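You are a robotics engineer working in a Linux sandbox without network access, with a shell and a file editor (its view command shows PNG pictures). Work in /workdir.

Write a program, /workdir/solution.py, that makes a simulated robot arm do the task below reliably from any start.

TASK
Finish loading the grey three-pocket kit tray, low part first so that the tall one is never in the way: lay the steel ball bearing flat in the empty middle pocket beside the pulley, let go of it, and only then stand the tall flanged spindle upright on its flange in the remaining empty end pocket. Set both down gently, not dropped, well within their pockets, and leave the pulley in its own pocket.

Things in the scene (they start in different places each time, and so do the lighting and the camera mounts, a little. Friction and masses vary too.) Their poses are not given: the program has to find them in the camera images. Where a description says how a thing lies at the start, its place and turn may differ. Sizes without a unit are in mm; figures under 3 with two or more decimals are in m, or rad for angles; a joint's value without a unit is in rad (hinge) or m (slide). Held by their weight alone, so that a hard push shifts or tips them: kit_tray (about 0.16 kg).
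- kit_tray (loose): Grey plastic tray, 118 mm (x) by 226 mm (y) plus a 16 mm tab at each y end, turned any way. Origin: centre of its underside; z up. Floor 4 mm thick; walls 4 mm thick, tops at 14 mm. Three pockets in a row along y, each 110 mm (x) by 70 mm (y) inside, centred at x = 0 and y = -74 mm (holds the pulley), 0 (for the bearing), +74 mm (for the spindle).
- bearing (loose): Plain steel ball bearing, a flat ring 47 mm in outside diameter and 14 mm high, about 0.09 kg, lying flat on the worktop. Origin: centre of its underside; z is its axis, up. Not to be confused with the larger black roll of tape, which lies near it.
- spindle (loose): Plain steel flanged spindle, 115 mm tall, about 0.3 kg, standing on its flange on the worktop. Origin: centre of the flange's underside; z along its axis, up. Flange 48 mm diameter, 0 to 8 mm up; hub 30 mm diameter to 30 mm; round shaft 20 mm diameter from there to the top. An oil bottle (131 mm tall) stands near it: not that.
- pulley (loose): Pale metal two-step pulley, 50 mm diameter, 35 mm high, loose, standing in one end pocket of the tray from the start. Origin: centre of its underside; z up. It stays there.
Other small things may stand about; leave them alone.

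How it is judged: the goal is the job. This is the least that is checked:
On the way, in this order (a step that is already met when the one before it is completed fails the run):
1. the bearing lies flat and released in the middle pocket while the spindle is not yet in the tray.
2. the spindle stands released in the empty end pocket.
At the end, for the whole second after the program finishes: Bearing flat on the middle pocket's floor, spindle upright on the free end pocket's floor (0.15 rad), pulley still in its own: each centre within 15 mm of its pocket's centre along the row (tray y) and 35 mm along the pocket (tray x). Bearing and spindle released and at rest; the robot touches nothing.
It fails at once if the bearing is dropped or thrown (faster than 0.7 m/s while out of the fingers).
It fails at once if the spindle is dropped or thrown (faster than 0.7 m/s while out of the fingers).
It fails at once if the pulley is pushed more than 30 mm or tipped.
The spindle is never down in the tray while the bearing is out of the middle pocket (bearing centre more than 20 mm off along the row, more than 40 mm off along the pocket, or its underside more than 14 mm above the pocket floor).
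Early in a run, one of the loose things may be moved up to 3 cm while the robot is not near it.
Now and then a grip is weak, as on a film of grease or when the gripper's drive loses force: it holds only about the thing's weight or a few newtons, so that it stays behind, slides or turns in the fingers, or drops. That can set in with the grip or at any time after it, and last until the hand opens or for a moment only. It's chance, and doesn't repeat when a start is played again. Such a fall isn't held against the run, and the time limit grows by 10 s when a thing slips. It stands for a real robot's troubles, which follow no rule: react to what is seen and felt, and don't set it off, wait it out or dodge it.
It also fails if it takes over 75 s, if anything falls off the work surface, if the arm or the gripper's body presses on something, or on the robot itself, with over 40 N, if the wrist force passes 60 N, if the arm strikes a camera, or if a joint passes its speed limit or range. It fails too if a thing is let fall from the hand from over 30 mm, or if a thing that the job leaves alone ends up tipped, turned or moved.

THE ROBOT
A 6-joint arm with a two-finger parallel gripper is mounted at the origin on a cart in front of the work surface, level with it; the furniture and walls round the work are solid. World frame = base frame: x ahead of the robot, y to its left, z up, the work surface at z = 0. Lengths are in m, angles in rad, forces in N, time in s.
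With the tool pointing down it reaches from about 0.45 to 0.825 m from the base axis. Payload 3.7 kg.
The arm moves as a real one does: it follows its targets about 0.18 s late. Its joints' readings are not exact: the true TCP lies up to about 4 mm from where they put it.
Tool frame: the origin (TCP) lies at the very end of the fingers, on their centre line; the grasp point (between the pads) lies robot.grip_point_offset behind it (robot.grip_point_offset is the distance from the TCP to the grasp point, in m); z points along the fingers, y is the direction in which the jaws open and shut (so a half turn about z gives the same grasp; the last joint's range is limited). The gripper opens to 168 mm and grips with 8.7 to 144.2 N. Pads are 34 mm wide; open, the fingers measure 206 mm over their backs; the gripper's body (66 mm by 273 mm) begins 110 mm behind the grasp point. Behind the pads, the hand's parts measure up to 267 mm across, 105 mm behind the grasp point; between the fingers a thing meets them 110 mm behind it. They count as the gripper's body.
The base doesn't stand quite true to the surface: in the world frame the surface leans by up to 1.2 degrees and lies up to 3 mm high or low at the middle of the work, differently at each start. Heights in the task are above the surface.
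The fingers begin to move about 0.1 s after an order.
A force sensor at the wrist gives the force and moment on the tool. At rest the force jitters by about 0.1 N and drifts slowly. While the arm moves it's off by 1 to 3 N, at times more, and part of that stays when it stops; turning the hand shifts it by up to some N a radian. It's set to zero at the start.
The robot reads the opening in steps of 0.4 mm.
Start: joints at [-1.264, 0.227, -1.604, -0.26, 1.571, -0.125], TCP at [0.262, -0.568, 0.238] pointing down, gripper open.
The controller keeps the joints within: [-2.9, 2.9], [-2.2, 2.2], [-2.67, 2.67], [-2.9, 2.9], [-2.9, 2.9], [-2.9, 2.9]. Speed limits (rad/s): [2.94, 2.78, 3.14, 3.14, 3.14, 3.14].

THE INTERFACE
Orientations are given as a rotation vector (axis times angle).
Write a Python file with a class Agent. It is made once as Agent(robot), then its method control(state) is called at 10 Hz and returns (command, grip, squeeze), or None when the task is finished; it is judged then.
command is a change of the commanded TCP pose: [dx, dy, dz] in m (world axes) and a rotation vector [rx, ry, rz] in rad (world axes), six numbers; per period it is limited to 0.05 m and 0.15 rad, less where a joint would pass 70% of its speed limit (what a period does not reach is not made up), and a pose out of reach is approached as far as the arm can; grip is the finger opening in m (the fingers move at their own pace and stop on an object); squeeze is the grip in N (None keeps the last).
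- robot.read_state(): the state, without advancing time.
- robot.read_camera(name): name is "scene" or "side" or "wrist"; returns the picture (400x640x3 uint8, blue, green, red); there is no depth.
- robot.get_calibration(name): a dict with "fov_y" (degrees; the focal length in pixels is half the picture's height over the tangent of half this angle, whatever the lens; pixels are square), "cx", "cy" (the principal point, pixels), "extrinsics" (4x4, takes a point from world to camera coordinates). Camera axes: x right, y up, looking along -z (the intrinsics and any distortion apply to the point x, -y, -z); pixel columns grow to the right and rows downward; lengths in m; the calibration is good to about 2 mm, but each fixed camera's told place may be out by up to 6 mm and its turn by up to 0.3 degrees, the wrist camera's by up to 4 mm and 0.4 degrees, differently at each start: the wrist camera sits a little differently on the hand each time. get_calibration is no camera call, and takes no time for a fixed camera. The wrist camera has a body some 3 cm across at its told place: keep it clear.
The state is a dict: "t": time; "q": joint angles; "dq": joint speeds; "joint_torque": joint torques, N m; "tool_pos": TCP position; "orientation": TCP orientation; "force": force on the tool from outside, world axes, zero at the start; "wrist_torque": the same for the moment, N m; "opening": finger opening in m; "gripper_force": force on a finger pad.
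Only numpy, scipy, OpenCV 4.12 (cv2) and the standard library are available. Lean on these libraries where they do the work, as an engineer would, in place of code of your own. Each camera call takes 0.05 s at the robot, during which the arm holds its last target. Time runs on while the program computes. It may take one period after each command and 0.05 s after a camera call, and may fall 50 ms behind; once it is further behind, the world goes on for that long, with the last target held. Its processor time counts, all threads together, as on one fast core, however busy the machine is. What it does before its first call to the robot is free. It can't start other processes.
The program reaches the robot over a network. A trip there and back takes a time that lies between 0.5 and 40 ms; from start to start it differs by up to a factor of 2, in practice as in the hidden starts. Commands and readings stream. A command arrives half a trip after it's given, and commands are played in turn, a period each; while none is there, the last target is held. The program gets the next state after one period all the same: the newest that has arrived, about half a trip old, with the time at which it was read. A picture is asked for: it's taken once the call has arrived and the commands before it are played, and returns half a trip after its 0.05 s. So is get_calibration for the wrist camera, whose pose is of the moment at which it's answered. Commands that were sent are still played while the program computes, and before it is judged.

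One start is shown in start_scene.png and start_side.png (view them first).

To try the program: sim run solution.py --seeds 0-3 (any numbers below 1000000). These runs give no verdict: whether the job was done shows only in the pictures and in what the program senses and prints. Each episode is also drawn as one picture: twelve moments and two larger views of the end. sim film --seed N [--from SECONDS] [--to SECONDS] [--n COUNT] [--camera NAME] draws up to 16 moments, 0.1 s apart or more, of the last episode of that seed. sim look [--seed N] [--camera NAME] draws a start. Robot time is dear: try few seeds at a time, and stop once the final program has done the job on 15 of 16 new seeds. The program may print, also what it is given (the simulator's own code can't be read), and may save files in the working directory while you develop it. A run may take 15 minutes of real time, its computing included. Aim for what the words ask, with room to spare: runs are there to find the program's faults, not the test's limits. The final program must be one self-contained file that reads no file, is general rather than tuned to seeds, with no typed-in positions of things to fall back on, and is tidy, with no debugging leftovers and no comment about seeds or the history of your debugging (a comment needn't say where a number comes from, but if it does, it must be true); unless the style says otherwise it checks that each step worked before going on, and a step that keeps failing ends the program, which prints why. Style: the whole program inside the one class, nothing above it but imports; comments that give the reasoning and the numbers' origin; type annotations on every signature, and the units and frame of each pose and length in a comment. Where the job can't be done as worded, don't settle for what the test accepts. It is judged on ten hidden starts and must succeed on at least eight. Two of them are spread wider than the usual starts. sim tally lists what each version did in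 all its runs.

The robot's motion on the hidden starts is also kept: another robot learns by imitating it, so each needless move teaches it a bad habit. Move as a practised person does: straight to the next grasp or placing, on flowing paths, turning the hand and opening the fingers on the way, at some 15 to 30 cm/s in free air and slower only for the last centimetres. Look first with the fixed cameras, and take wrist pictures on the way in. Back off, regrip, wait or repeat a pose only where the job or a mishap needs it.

View /workdir/start_scene.png

View /workdir/start_side.png

```bash
cd /workdir; ls -la; sim --help; sim run --help; sim look --help; sim film --help; nproc; python3 -V
```

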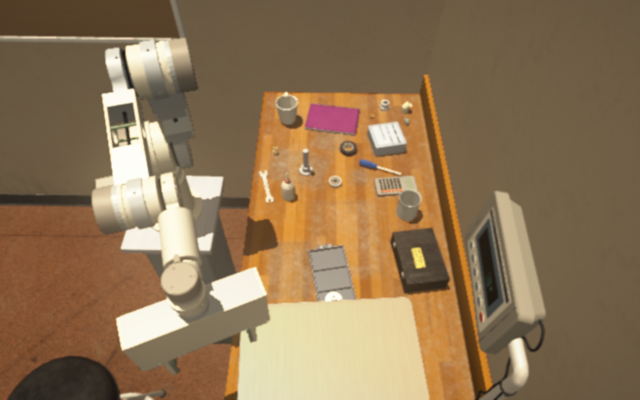

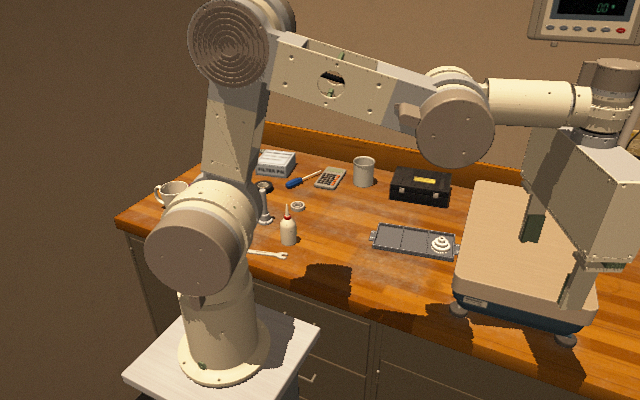

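```text
total 728
drwxr-xr-x  3 agent agent   4096 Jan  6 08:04 .
drwxr-xr-x 23 root  root    4096 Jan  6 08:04 ..
drwxr-xr-x  2 agent agent   4096 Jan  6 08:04 pics
-rw-r--r--  1 agent agent 278590 Jan  1  1970 start_scene.png
-rw-r--r--  1 agent agent 447381 Jan  1  1970 start_side.png
usage: sim [-h] {run,look,film,tally} ...

positional arguments:
  {run,look,film,tally}

options:
  -h, --help            show this help message and exit
usage: sim run [-h] [--seeds SEEDS] [--film] program

positional arguments:
  program

options:
  -h, --help     show this help message and exit
  --seeds SEEDS
  --film
usage: sim look [-h] [--seed SEED] [--camera CAMERA]

options:
  -h, --help       show this help message and exit
  --seed SEED
  --camera CAMERA
usage: sim film [-h] [--seed SEED] [--from START] [--to STOP] [--n N]
                [--camera CAMERA]

options:
  -h, --help       show this help message and exit
  --seed SEED
  --from START
  --to STOP
  --n N
  --camera CAMERA
4
Python 3.13.15
```

```bash
cd /workdir; ls pics; for s in 1 2 3; do sim look --seed $s; done; sim look --seed 1 --camera wrist; ls pics; sim tally
```

```text
picture: /workdir/pics/look_1.png
picture: /workdir/pics/look_2.png
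picture: /workdir/pics/look_3.png
picture: /workdir/pics/look_4.png
look_1.png
look_2.png
look_3.png
look_4.png
no runs yet
```

View /workdir/pics/look_1.png

View /workdir/pics/look_2.png

View /workdir/pics/look_3.png

View /workdir/pics/look_4.png

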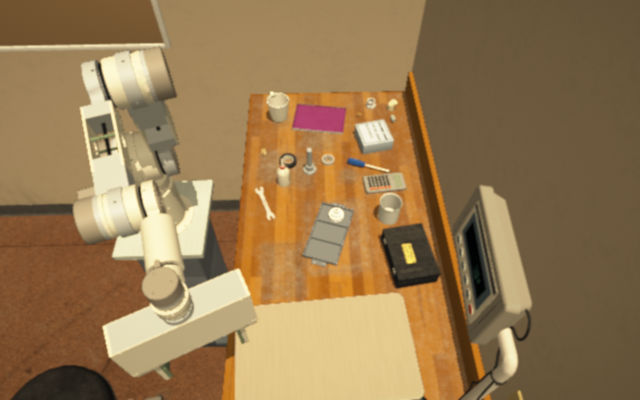

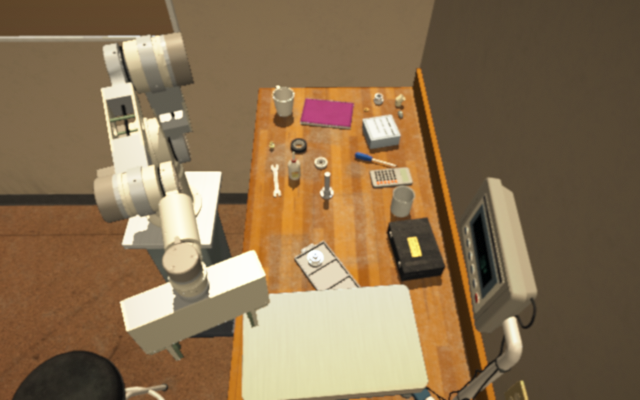

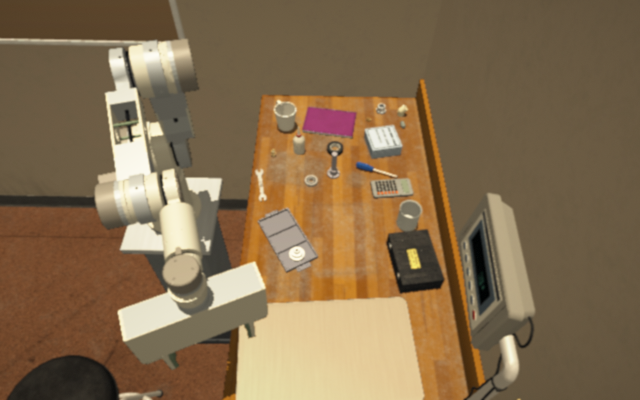

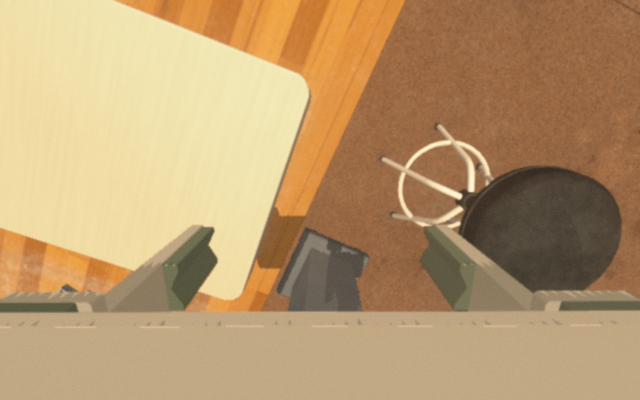

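```bash
cd /workdir; mkdir -p d; cat > probe.py <<'E'
import numpy as np, cv2, pickle, time, os, glob
class Agent:
    def __init__(s, robot):
        s.r=robot
        D={}
        for n in ("scene","side","wrist"):
            D[n]=(robot.read_camera(n),robot.get_calibration(n))
        D['st']=robot.read_state()
        k=len(glob.glob('/workdir/d/start_*.pkl'))
        pickle.dump(D,open('/workdir/d/start_%d_%d.pkl'%(k,os.getpid()),'wb'))
        np.set_printoptions(precision=4,suppress=True)
        print(k,os.getpid(),[a for a in dir(robot) if a[0]!='_'],robot.grip_point_offset)
        for n in ("scene","side","wrist"): print(n,D[n][1])
        print(D['st'])
    def control(s,st): return None
E
sim run probe.py --seeds 0; ls d
```

```text
seed 0: ran (1.47 s)
  peaks (forces smoothed over 0.04 s; joint_speed as a share of its limit): {'wrist_N': 0.03, 'joint_speed': 0.0}
  printed:
    0 945 ['IKError', 'get_calibration', 'grip_point_offset', 'read_camera', 'read_state'] 0.0115
    scene {'fov_y': 47.41692369242869, 'cx': 317.6772110811321, 'cy': 196.4849252389092, 'extrinsics': array([[ 0.9994, -0.0263, -0.0206, -0.5016],
           [ 0.0334,  0.7906,  0.6115, -0.0592],
           [ 0.0002, -0.6118,  0.791 , -1.6277],
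           [ 0.    ,  0.    ,  0.    ,  1.    ]])}
    side {'fov_y': 49.10926089652279, 'cx': 316.76058722861563, 'cy': 205.7045063965575, 'extrinsics': array([[ 0.422 , -0.9061, -0.0298, -0.2011],
           [ 0.5071,  0.2087,  0.8363, -0.297 ],
           [-0.7515, -0.368 ,  0.5475, -0.9475],
           [ 0.    ,  0.    ,  0.    ,  1.    ]])}
    wrist {'fov_y': 68.85518413952441, 'cx': 319.29629759594036, 'cy': 203.22769673232608, 'extrinsics': array([[-0.9078, -0.4194,  0.0001, -0.0002],
           [ 0.4017, -0.8695, -0.2876, -0.5605],
           [ 0.1207, -0.261 ,  0.9578, -0.6469],
           [ 0.    ,  0.    ,  0.    ,  1.    ]])}
    {'t': 0.1667, 'q': array([-1.2641,  0.2266, -1.6042, -0.2595,  1.5708, -0.1251]), 'dq': array([ 0.0001,  0.0019, -0.0006, -0.001 ,  0.0009, -0.0002]), 'joint_torque': array([ -0.2731, -49.6546,  37.1695,  -8.8009,  -0.0029,  -0.0029]), 'tool_pos': array([ 0.2615, -0.5675,  0.2384]), 'orientation': array([-2.6455,  1.6938,  0.0006]), 'force': array([ 0.0914, -0.007 ,  0.0752]), 'wrist_torque': array([0.0027, 0.0063, 0.0043]), 'gripper_force': 0.0, 'opening': 0.167926}
1 run
start_0_945.pkl
```

```bash
cd /workdir; cat > u.py <<'E'
import numpy as np, cv2, pickle, glob
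from scipy.spatial.transform import Rotation as Ro
np.set_printoptions(precision=4,suppress=True,linewidth=160)
def Pm(c):
    f=200/np.tan(np.radians(c['fov_y'])/2)
    K=np.array([[f,0,c['cx']],[0,f,c['cy']],[0,0,1]])
    return K@np.diag([1,-1,-1])@np.array(c['extrinsics'])[:3]
def rect(img,c,z=0,x0=.3,x1=1.0,y0=-.45,y1=.55,s=.001):
    P=Pm(c); A=np.array([[s,0,x0],[0,-s,y1],[0,0,z],[0,0,1]])
    return cv2.warpPerspective(img,P@A,(int((x1-x0)/s),int((y1-y0)/s)),flags=cv2.INTER_CUBIC|cv2.WARP_INVERSE_MAP)
def ray(c,u,v):
    P=Pm(c); o=-np.linalg.solve(P[:,:3],P[:,3]); d=np.linalg.solve(P[:,:3],[u,v,1]); return o,d/np.linalg.norm(d)
def tri(*a):
    A=np.zeros((3,3));b=np.zeros(3)
    for c,u,v in a:
        o,d=ray(c,u,v); M=np.eye(3)-np.outer(d,d);A+=M;b+=M@o
    return np.linalg.solve(A,b)
E
python3 -c "
from u import *
D=pickle.load(open(glob.glob('d/start_0*')[0],'rb'))
for n in ('scene','side','wrist'): print(n,np.linalg.inv(D[n][1]['extrinsics'])[:3,3])
T=np.eye(4);T[:3,:3]=Ro.from_rotvec(D['st']['orientation']).as_matrix();T[:3,3]=D['st']['tool_pos']
print(np.linalg.inv(T)@np.linalg.inv(D['wrist'][1]['extrinsics']))
cv2.imwrite('a.png',np.hstack([rect(*D['scene']),rect(*D['side'])]))
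print(tri((D['scene'][1],268,304),(D['side'][1],456,275)),tri((D['scene'][1],409,298),(D['side'][1],477,181)))
"
```

View /workdir/a.png

```text
scene [ 0.5036 -0.9622  1.3134]
side [-0.4766 -0.4689  0.7612]
wrist [ 0.303  -0.6563  0.4584]
[[ 0.001   0.9579  0.2871  0.0978]
 [ 1.     -0.0009 -0.0004 -0.0005]
 [-0.0002  0.2871 -0.9579 -0.2201]
 [ 0.      0.      0.      1.    ]]
[ 0.3439 -0.4077  0.0684] [ 0.7555 -0.4017  0.0897]
```

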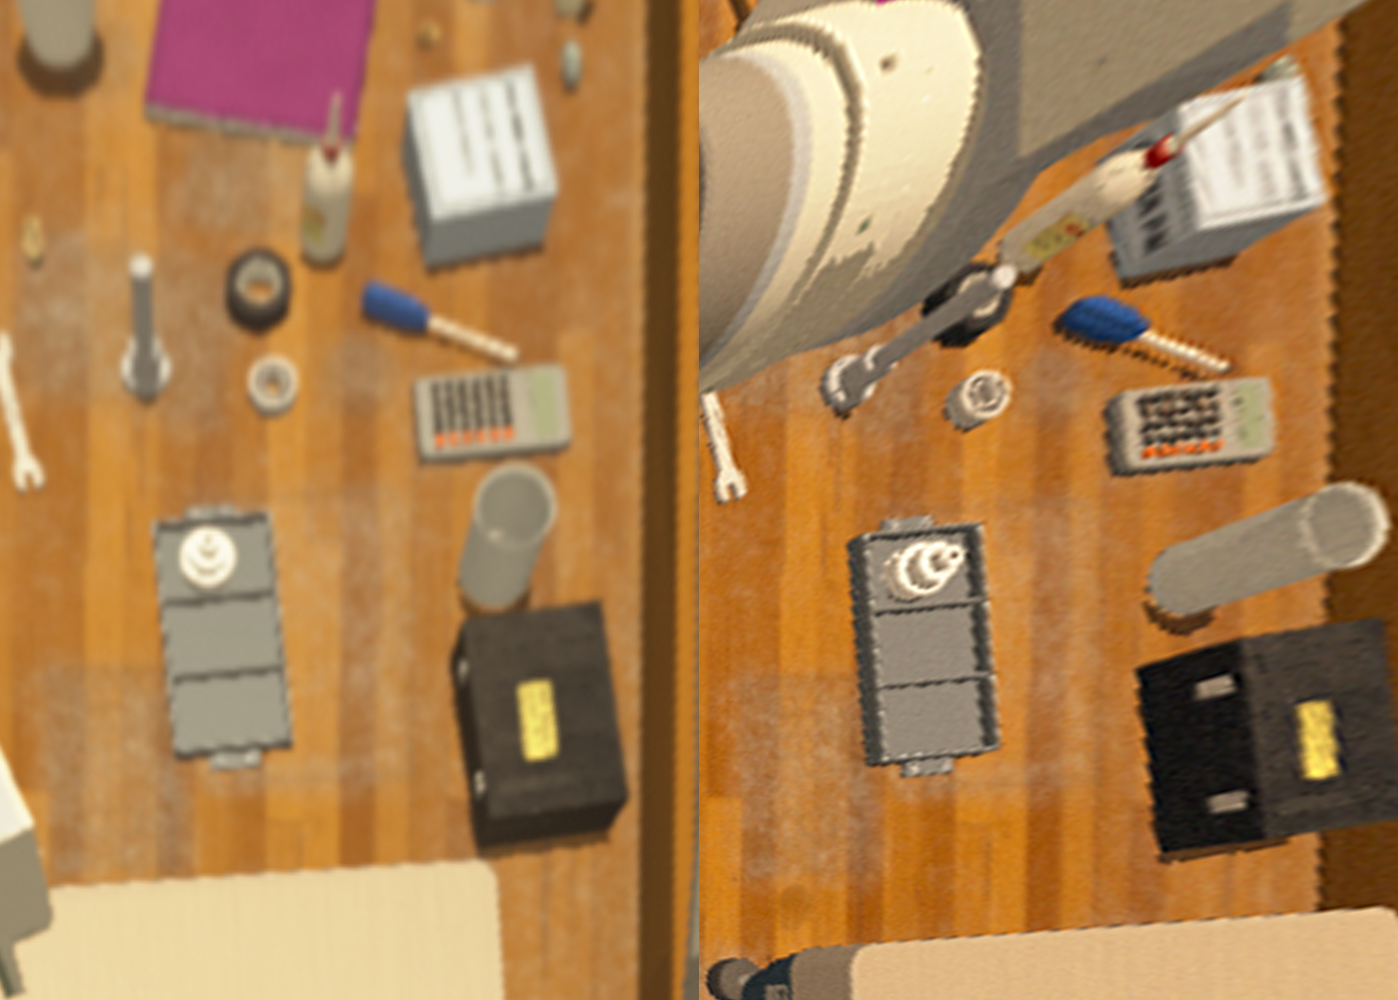

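```bash
cd /workdir; cat > probe.py <<'E'
import numpy as np, cv2, pickle, time, os, glob
from scipy.spatial.transform import Rotation as Ro
class Agent:
    def __init__(s, robot):
        s.r=robot
        D={}
        for n in ("scene","side","wrist"):
            D[n]=(robot.read_camera(n),robot.get_calibration(n))
        D['st']=robot.read_state()
        s.D=D; D['w']=[];D['log']=[];s.g=s.run()
    def run(s):
        st=s.st
        p=np.array(st['tool_pos']);R=Ro.from_rotvec(st['orientation'])
        yaw=np.arctan2(*R.as_matrix()[1::-1,0])
        from scipy.interpolate import CubicSpline
        cs=CubicSpline([0,1.8,3.8],[[*p,yaw],[.5,-.2,.23,-.6],[.57,.22,.17,0.2]],bc_type='clamped')
        for i in range(1,46):
            a=cs(min(i*.1,3.8));b=cs(min(i*.1-.1,3.8));d=a-b
            if i%5==0:
                t0=s.r.read_state()
                im=s.r.read_camera('wrist');t1=s.r.read_state()
                c=s.r.get_calibration('wrist') if i%10==0 or i==45 else None
                t2=s.r.read_state()
                s.D['w'].append((im,c,s.st,t0,t1,t2))
            s.D['log'].append((s.st,a))
            yield [*d[:3],0,0,d[3]],0.168 if i<20 else .075,None
        s.D['end']={n:(s.r.read_camera(n),s.r.get_calibration(n)) for n in('scene','side')}
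        pickle.dump(s.D,open('/workdir/d/sv_%d.pkl'%(time.time()*1000),'wb'))
    def control(s,st):
        s.st=st
        return next(s.g,None)
E
sim run probe.py --seeds 1-3; ls d; python3 -c "
from u import *
for f in sorted(glob.glob('d/sv*')):
  D=pickle.load(open(f,'rb'))
  print(D['st']['t'],np.diff([l[0]['t'] for l in D['log']]))
  for im,c,s,t0,t1,t2 in D['w']:
    print(np.array([s['t'],t0['t'],t1['t'],t2['t']]),end=' ')
    if c:
      T=np.eye(4);T[:3,:3]=Ro.from_rotvec(t2['orientation']).as_matrix();T[:3,3]=t2['tool_pos']
      print((np.linalg.inv(T)@np.linalg.inv(c['extrinsics']))[:3,3],end='')
    print()
  cv2.imwrite('a.png',np.vstack([np.hstack([D['w'][3*i+j][0] for j in range(3)]) for i in range(3)]))
for l in D['log']: print(round(l[0]['t'],3),l[0]['tool_pos'],l[1],l[0]['force'],l[0]['opening'],l[0]['q'])
"
```

View /workdir/a.png

```text
seed 1: ran (6.64 s, 0.06 s of it while the program computed)
  peaks (forces smoothed over 0.04 s; joint_speed as a share of its limit): {'wrist_N': 2.58, 'joint_speed': 0.21}
seed 2: ran (6.74 s, 0.09 s of it while the program computed)
  peaks (forces smoothed over 0.04 s; joint_speed as a share of its limit): {'wrist_N': 2.86, 'joint_speed': 0.21}
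seed 3: ran (6.76 s, 0.07 s of it while the program computed)
  peaks (forces smoothed over 0.04 s; joint_speed as a share of its limit): {'wrist_N': 2.86, 'joint_speed': 0.21}
seed 1 drawn, picture: /workdir/pics/film_4_1.png
seed 2 drawn, picture: /workdir/pics/film_4_2.png
seed 3 drawn, picture: /workdir/pics/film_4_3.png
3 run
start_0_945.pkl
sv_1799222823447.pkl
sv_1799222823557.pkl
sv_1799222827547.pkl
0.175 [0.175  0.1    0.1    0.1    0.1583 0.1    0.1    0.1    0.1    0.175  0.1    0.1    0.1    0.1    0.1584 0.1    0.1    0.1    0.1    0.1666 0.1    0.1
 0.1    0.1    0.1584 0.1    0.1    0.1    0.1    0.175  0.1    0.1    0.1    0.1    0.1583 0.1    0.1    0.1    0.1    0.1667 0.1    0.1    0.1    0.1   ]
[0.65   0.65   0.7083 0.7083] 
[1.2083 1.2083 1.275  1.2833] [ 0.0986  0.0017 -0.22  ]
[1.7833 1.7833 1.8417 1.8417] 
[2.3417 2.3417 2.4    2.4083] [ 0.0978 -0.0005 -0.2201]
[2.9083 2.9083 2.9667 2.9667] 
[3.4667 3.4667 3.5333 3.5417] [ 0.0978  0.0018 -0.2204]
[4.0417 4.0417 4.1    4.1   ] 
[4.6    4.6    4.6583 4.6667] [ 0.0978 -0.0005 -0.2201]
[5.1667 5.1667 5.2333 5.2417] [ 0.0978 -0.0005 -0.2201]
0.1667 [0.1583 0.1    0.1    0.1    0.15   0.1    0.1    0.1    0.1    0.1583 0.1    0.1    0.1    0.1    0.1584 0.1    0.1    0.1    0.1    0.1583 0.1    0.1
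 0.1    0.1    0.15   0.1    0.1    0.1    0.1    0.1583 0.1    0.1    0.1    0.1    0.1584 0.1    0.1    0.1    0.1    0.1583 0.1    0.1    0.1    0.1   ]
[0.625 0.625 0.675 0.675] 
[1.175  1.175  1.2333 1.2333] [ 0.0978 -0.0005 -0.2201]
[1.7333 1.7333 1.7917 1.7917] 
[2.2917 2.2917 2.3417 2.35  ] [ 0.0978 -0.0005 -0.2201]
[2.85 2.85 2.9  2.9 ] 
[3.4    3.4    3.4583 3.4583] [ 0.0978 -0.0005 -0.2201]
[3.9583 3.9583 4.0167 4.0167] 
[4.5167 4.5167 4.5667 4.575 ] [ 0.0978 -0.0004 -0.2201]
[5.075  5.075  5.125  5.1333] [ 0.0978 -0.0005 -0.2201]
0.1667 [0.1916 0.1    0.1    0.1    0.1584 0.1    0.1    0.1    0.1    0.1666 0.1    0.1    0.1    0.1    0.1584 0.1    0.1    0.1    0.1    0.1666 0.1    0.1
 0.1    0.1    0.1584 0.1    0.1    0.1    0.1    0.1666 0.1    0.1    0.1    0.1    0.1667 0.1    0.1    0.1    0.1    0.1667 0.1    0.1    0.1    0.1   ]
[0.6583 0.6583 0.7167 0.7167] 
[1.2167 1.2167 1.2833 1.2833] [ 0.0978 -0.0005 -0.2201]
[1.7833 1.7833 1.8417 1.8417] 
[2.3417 2.3417 2.4083 2.4083] [ 0.0978 -0.0005 -0.2201]
[2.9083 2.9083 2.9667 2.9667] 
[3.4667 3.4667 3.525  3.5333] [ 0.0978 -0.0005 -0.2201]
[4.0333 4.0333 4.1    4.1   ] 
[4.6    4.6    4.6583 4.6667] [ 0.0978 -0.0005 -0.2201]
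[5.1667 5.1667 5.2333 5.2333] [ 0.0978 -0.0005 -0.2201]
0.167 [ 0.2614 -0.5672  0.2376] [ 0.2629 -0.5655  0.2376 -1.1369] [-0.0355  0.0775 -0.0106] 0.167926 [-1.2641  0.2272 -1.605  -0.2595  1.5708 -0.1251]
0.358 [ 0.2614 -0.5672  0.2376] [ 0.2671 -0.5607  0.2378 -1.1308] [ 0.0635 -0.0131  0.1088] 0.167926 [-1.2641  0.2272 -1.605  -0.2595  1.5708 -0.1251]
0.458 [ 0.2619 -0.5667  0.2376] [ 0.2737 -0.5529  0.238  -1.1208] [-0.456  -0.7069 -0.1993] 0.167926 [-1.2632  0.2265 -1.6057 -0.2595  1.5708 -0.1251]
0.558 [ 0.2643 -0.5638  0.2376] [ 0.2826 -0.5423  0.2383 -1.107 ] [-0.508  -0.4724  0.0275] 0.167926 [-1.258   0.222  -1.6113 -0.2604  1.5708 -0.1231]
0.658 [ 0.2694 -0.558   0.238 ] [ 0.2934 -0.529   0.2386 -1.0895] [-1.0159 -0.1555  0.0531] 0.167926 [-1.2473  0.2124 -1.622  -0.2621  1.5708 -0.1198]
0.817 [ 0.2805 -0.5457  0.2396] [ 0.306  -0.5133  0.2389 -1.0687] [ 0.2462 -0.3833  1.4754] 0.167926 [-1.2234  0.1921 -1.6432 -0.265   1.5708 -0.1134]
0.917 [ 0.2876 -0.5371  0.2396] [ 0.3201 -0.4954  0.2391 -1.0445] [-0.7407 -2.2827  0.16  ] 0.167926 [-1.2075  0.1796 -1.6581 -0.2672  1.5708 -0.1081]
1.017 [ 0.2978 -0.5241  0.2392] [ 0.3353 -0.4753  0.2393 -1.0171] [-0.3644 -1.2342  0.5463] 0.167926 [-1.1839  0.162  -1.6792 -0.2695  1.5708 -0.101 ]
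1.117 [ 0.3108 -0.5081  0.2397] [ 0.3516 -0.4534  0.2393 -0.9866] [ 0.1874 -0.902   0.6373] 0.167926 [-1.1532  0.1401 -1.7032 -0.2721  1.5708 -0.0921]
1.217 [ 0.3253 -0.4898  0.2404] [ 0.3685 -0.4297  0.2392 -0.9533] [-1.3315 -1.9051  0.3181] 0.167926 [-1.1176  0.1166 -1.7284 -0.2746  1.5708 -0.0818]
1.383 [ 0.3481 -0.46    0.2414] [ 0.386  -0.4045  0.239  -0.9172] [ 0.4428 -0.3418 -1.0731] 0.167926 [-1.0587  0.082  -1.7646 -0.2776  1.5708 -0.0655]
1.483 [ 0.3592 -0.4444  0.2407] [ 0.4036 -0.3779  0.2385 -0.8786] [-0.0555 -2.0968 -1.7727] 0.167926 [-1.0279  0.067  -1.7822 -0.2794  1.5708 -0.0551]
1.583 [ 0.374  -0.4229  0.2399] [ 0.4212 -0.3502  0.2379 -0.8374] [-0.7152  0.5406 -0.4841] 0.167926 [-0.9853  0.0485 -1.8036 -0.2809  1.5708 -0.042 ]
1.683 [ 0.3913 -0.3981  0.2399] [ 0.4386 -0.3214  0.2369 -0.794 ] [ 0.1172 -1.0156 -1.0124] 0.167926 [-0.9342  0.0288 -1.8245 -0.2828  1.5708 -0.0272]
1.783 [ 0.409  -0.3714  0.2398] [ 0.4554 -0.2918  0.2357 -0.7484] [ 0.197   0.0172 -0.9924] 0.167926 [-0.8789  0.0113 -1.8434 -0.2849  1.5708 -0.0114]
1.942 [ 0.4335 -0.3317  0.2389] [ 0.4714 -0.2616  0.2342 -0.7008] [-1.322   0.5994 -0.2472] 0.167926 [-0.7966 -0.0082 -1.8658 -0.2882  1.571   0.0104]
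2.042 [ 0.4458 -0.3106  0.238 ] [ 0.4863 -0.2309  0.2323 -0.6512] [-0.7129 -2.2582  0.424 ] 0.167926 [-0.7527 -0.0149 -1.8755 -0.2911  1.5709  0.0233]
2.142 [ 0.4604 -0.2842  0.2365] [ 0.5  -0.2   0.23 -0.6 ] [-0.4463 -0.9196  0.2495] 0.167926 [-0.6978 -0.0203 -1.8851 -0.295   1.5709  0.0373]
2.242 [ 0.4759 -0.2546  0.235 ] [ 0.5122 -0.169   0.2273 -0.5472] [-0.7309  0.1986  0.4595] 0.167926 [-0.6364 -0.0233 -1.8931 -0.3001  1.571   0.0512]
2.342 [ 0.4904 -0.2239  0.2333] [ 0.5229 -0.138   0.2243 -0.4933] [ 0.4772  0.1236 -0.0789] 0.167926 [-0.5735 -0.0237 -1.8994 -0.3065  1.571   0.0639]
2.508 [ 0.5091 -0.1786  0.2303] [ 0.5323 -0.1072  0.221  -0.4386] [0.7813 0.7457 0.3676] 0.167926 [-0.4827 -0.0202 -1.9059 -0.3171  1.5711  0.0787]
2.608 [ 0.5171 -0.1572  0.2285] [ 0.5404 -0.0769  0.2175 -0.3835] [-0.6149 -0.7611 -0.0755] 0.159324 [-0.4402 -0.0158 -1.908  -0.3244  1.5711  0.085 ]
2.708 [ 0.5263 -0.1303  0.2258] [ 0.5474 -0.0471  0.2137 -0.3286] [-0.0924  0.5369 -0.9046] 0.144738 [-0.3872 -0.0082 -1.9095 -0.3336  1.5711  0.0906]
2.808 [ 0.5351 -0.1003  0.2224] [ 0.5532 -0.0181  0.2098 -0.2741] [-1.0905 -0.1859 -1.7304] 0.129404 [-0.3293  0.0022 -1.9099 -0.3441  1.5711  0.0949]
2.908 [ 0.5423 -0.07    0.2182] [ 0.558   0.0101  0.2058 -0.2206] [-1.0477  1.3527 -1.3098] 0.11369599999999999 [-0.2716  0.015  -1.9098 -0.3555  1.5711  0.0976]
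3.067 [ 0.5504 -0.0281  0.2118] [ 0.5619  0.0372  0.2018 -0.1685] [-0.4987  1.3535 -0.5338] 0.089012 [-0.1932  0.0368 -1.9064 -0.3714  1.5711  0.0989]
3.167 [ 0.5546 -0.0075  0.2094] [ 0.565   0.0631  0.1978 -0.1181] [ 0.516  -1.0218  0.4267] 0.077044 [-0.1548  0.0492 -1.9022 -0.381   1.5711  0.0989]
3.267 [0.5589 0.0169 0.2063] [ 0.5674  0.0876  0.1938 -0.0698] [-0.2424 -0.7043 -0.2912] 0.07517399999999999 [-0.1098  0.0657 -1.8958 -0.3919  1.5711  0.0979]
3.367 [0.5624 0.0431 0.2022] [ 0.5691  0.1105  0.19   -0.0242] [-0.2322 -0.6709  0.4283] 0.07517399999999999 [-0.0624  0.0853 -1.8879 -0.403   1.5711  0.0948]
3.467 [0.5651 0.0686 0.198 ] [0.5702 0.1317 0.1864 0.0184] [-1.5122  0.9104  0.5722] 0.07517399999999999 [-0.0168  0.1059 -1.8785 -0.4138  1.5711  0.0906]
3.633 [0.5674 0.1033 0.1917] [0.5709 0.1511 0.183  0.0575] [-0.5834  0.7739 -0.5699] 0.07517399999999999 [ 0.0443  0.1366 -1.8636 -0.4278  1.5711  0.0835]
3.733 [0.5693 0.118  0.19  ] [0.5712 0.1684 0.1799 0.0928] [-0.3946 -1.3672  0.2835] 0.07517399999999999 [ 0.0697  0.151  -1.8543 -0.435   1.5711  0.0786]
3.833 [0.5707 0.1356 0.1873] [0.5712 0.1835 0.1771 0.1238] [-0.5626  0.53    1.3469] 0.07517399999999999 [ 0.0997  0.1686 -1.8433 -0.4426  1.5711  0.0731]
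3.933 [0.571  0.1538 0.1837] [0.571  0.1962 0.1747 0.1501] [0.9327 1.4172 0.4823] 0.07517399999999999 [ 0.1307  0.1874 -1.8323 -0.4495  1.5711  0.0671]
4.033 [0.5712 0.1707 0.1804] [0.5707 0.2064 0.1727 0.1713] [ 1.9041  0.4165 -0.8295] 0.07517399999999999 [ 0.159   0.2055 -1.821  -0.4558  1.5711  0.0608]
4.2 [0.5707 0.1913 0.1759] [0.5704 0.2138 0.1712 0.187 ] [-0.7444  1.6923 -0.0553] 0.07517399999999999 [ 0.1934  0.2287 -1.8065 -0.4632  1.5711  0.0528]
4.3 [0.571  0.1988 0.175 ] [0.5701 0.2184 0.1703 0.1967] [ 0.6675  0.3862 -0.0432] 0.07517399999999999 [ 0.2057  0.2368 -1.8004 -0.4664  1.571   0.049 ]
4.4 [0.5711 0.2066 0.1739] [0.57 0.22 0.17 0.2 ] [-0.3446  0.801   0.023 ] 0.07517399999999999 [ 0.2183  0.2453 -1.7941 -0.4695  1.5709  0.0454]
4.5 [0.5706 0.2132 0.1722] [0.57 0.22 0.17 0.2 ] [-1.2274  2.2632  0.7585] 0.07517399999999999 [ 0.2292  0.2528 -1.7895 -0.4716  1.5709  0.0425]
4.6 [0.5701 0.2172 0.1711] [0.57 0.22 0.17 0.2 ] [0.0909 0.9917 0.0301] 0.07517399999999999 [ 0.2357  0.2574 -1.7868 -0.4729  1.5709  0.0408]
4.767 [0.5702 0.2189 0.1711] [0.57 0.22 0.17 0.2 ] [ 0.2526  0.601  -0.038 ] 0.07517399999999999 [ 0.2385  0.259  -1.7853 -0.4737  1.5709  0.0398]
4.867 [0.5704 0.219  0.1713] [0.57 0.22 0.17 0.2 ] [ 0.2816  0.3454 -0.0366] 0.07517399999999999 [ 0.2386  0.259  -1.7851 -0.4739  1.5708  0.0396]
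4.967 [0.5703 0.2191 0.1712] [0.57 0.22 0.17 0.2 ] [0.273  0.2322 0.0307] 0.07517399999999999 [ 0.2388  0.2592 -1.785  -0.4739  1.5707  0.0396]
5.067 [0.5703 0.2192 0.1711] [0.57 0.22 0.17 0.2 ] [-0.0007  0.3097 -0.2396] 0.07517399999999999 [ 0.239   0.2595 -1.785  -0.4739  1.5707  0.0395]
5.167 [0.5702 0.2194 0.171 ] [0.57 0.22 0.17 0.2 ] [ 0.2037  0.2493 -0.1979] 0.07517399999999999 [ 0.2393  0.2596 -1.785  -0.4739  1.5707  0.0395]
```

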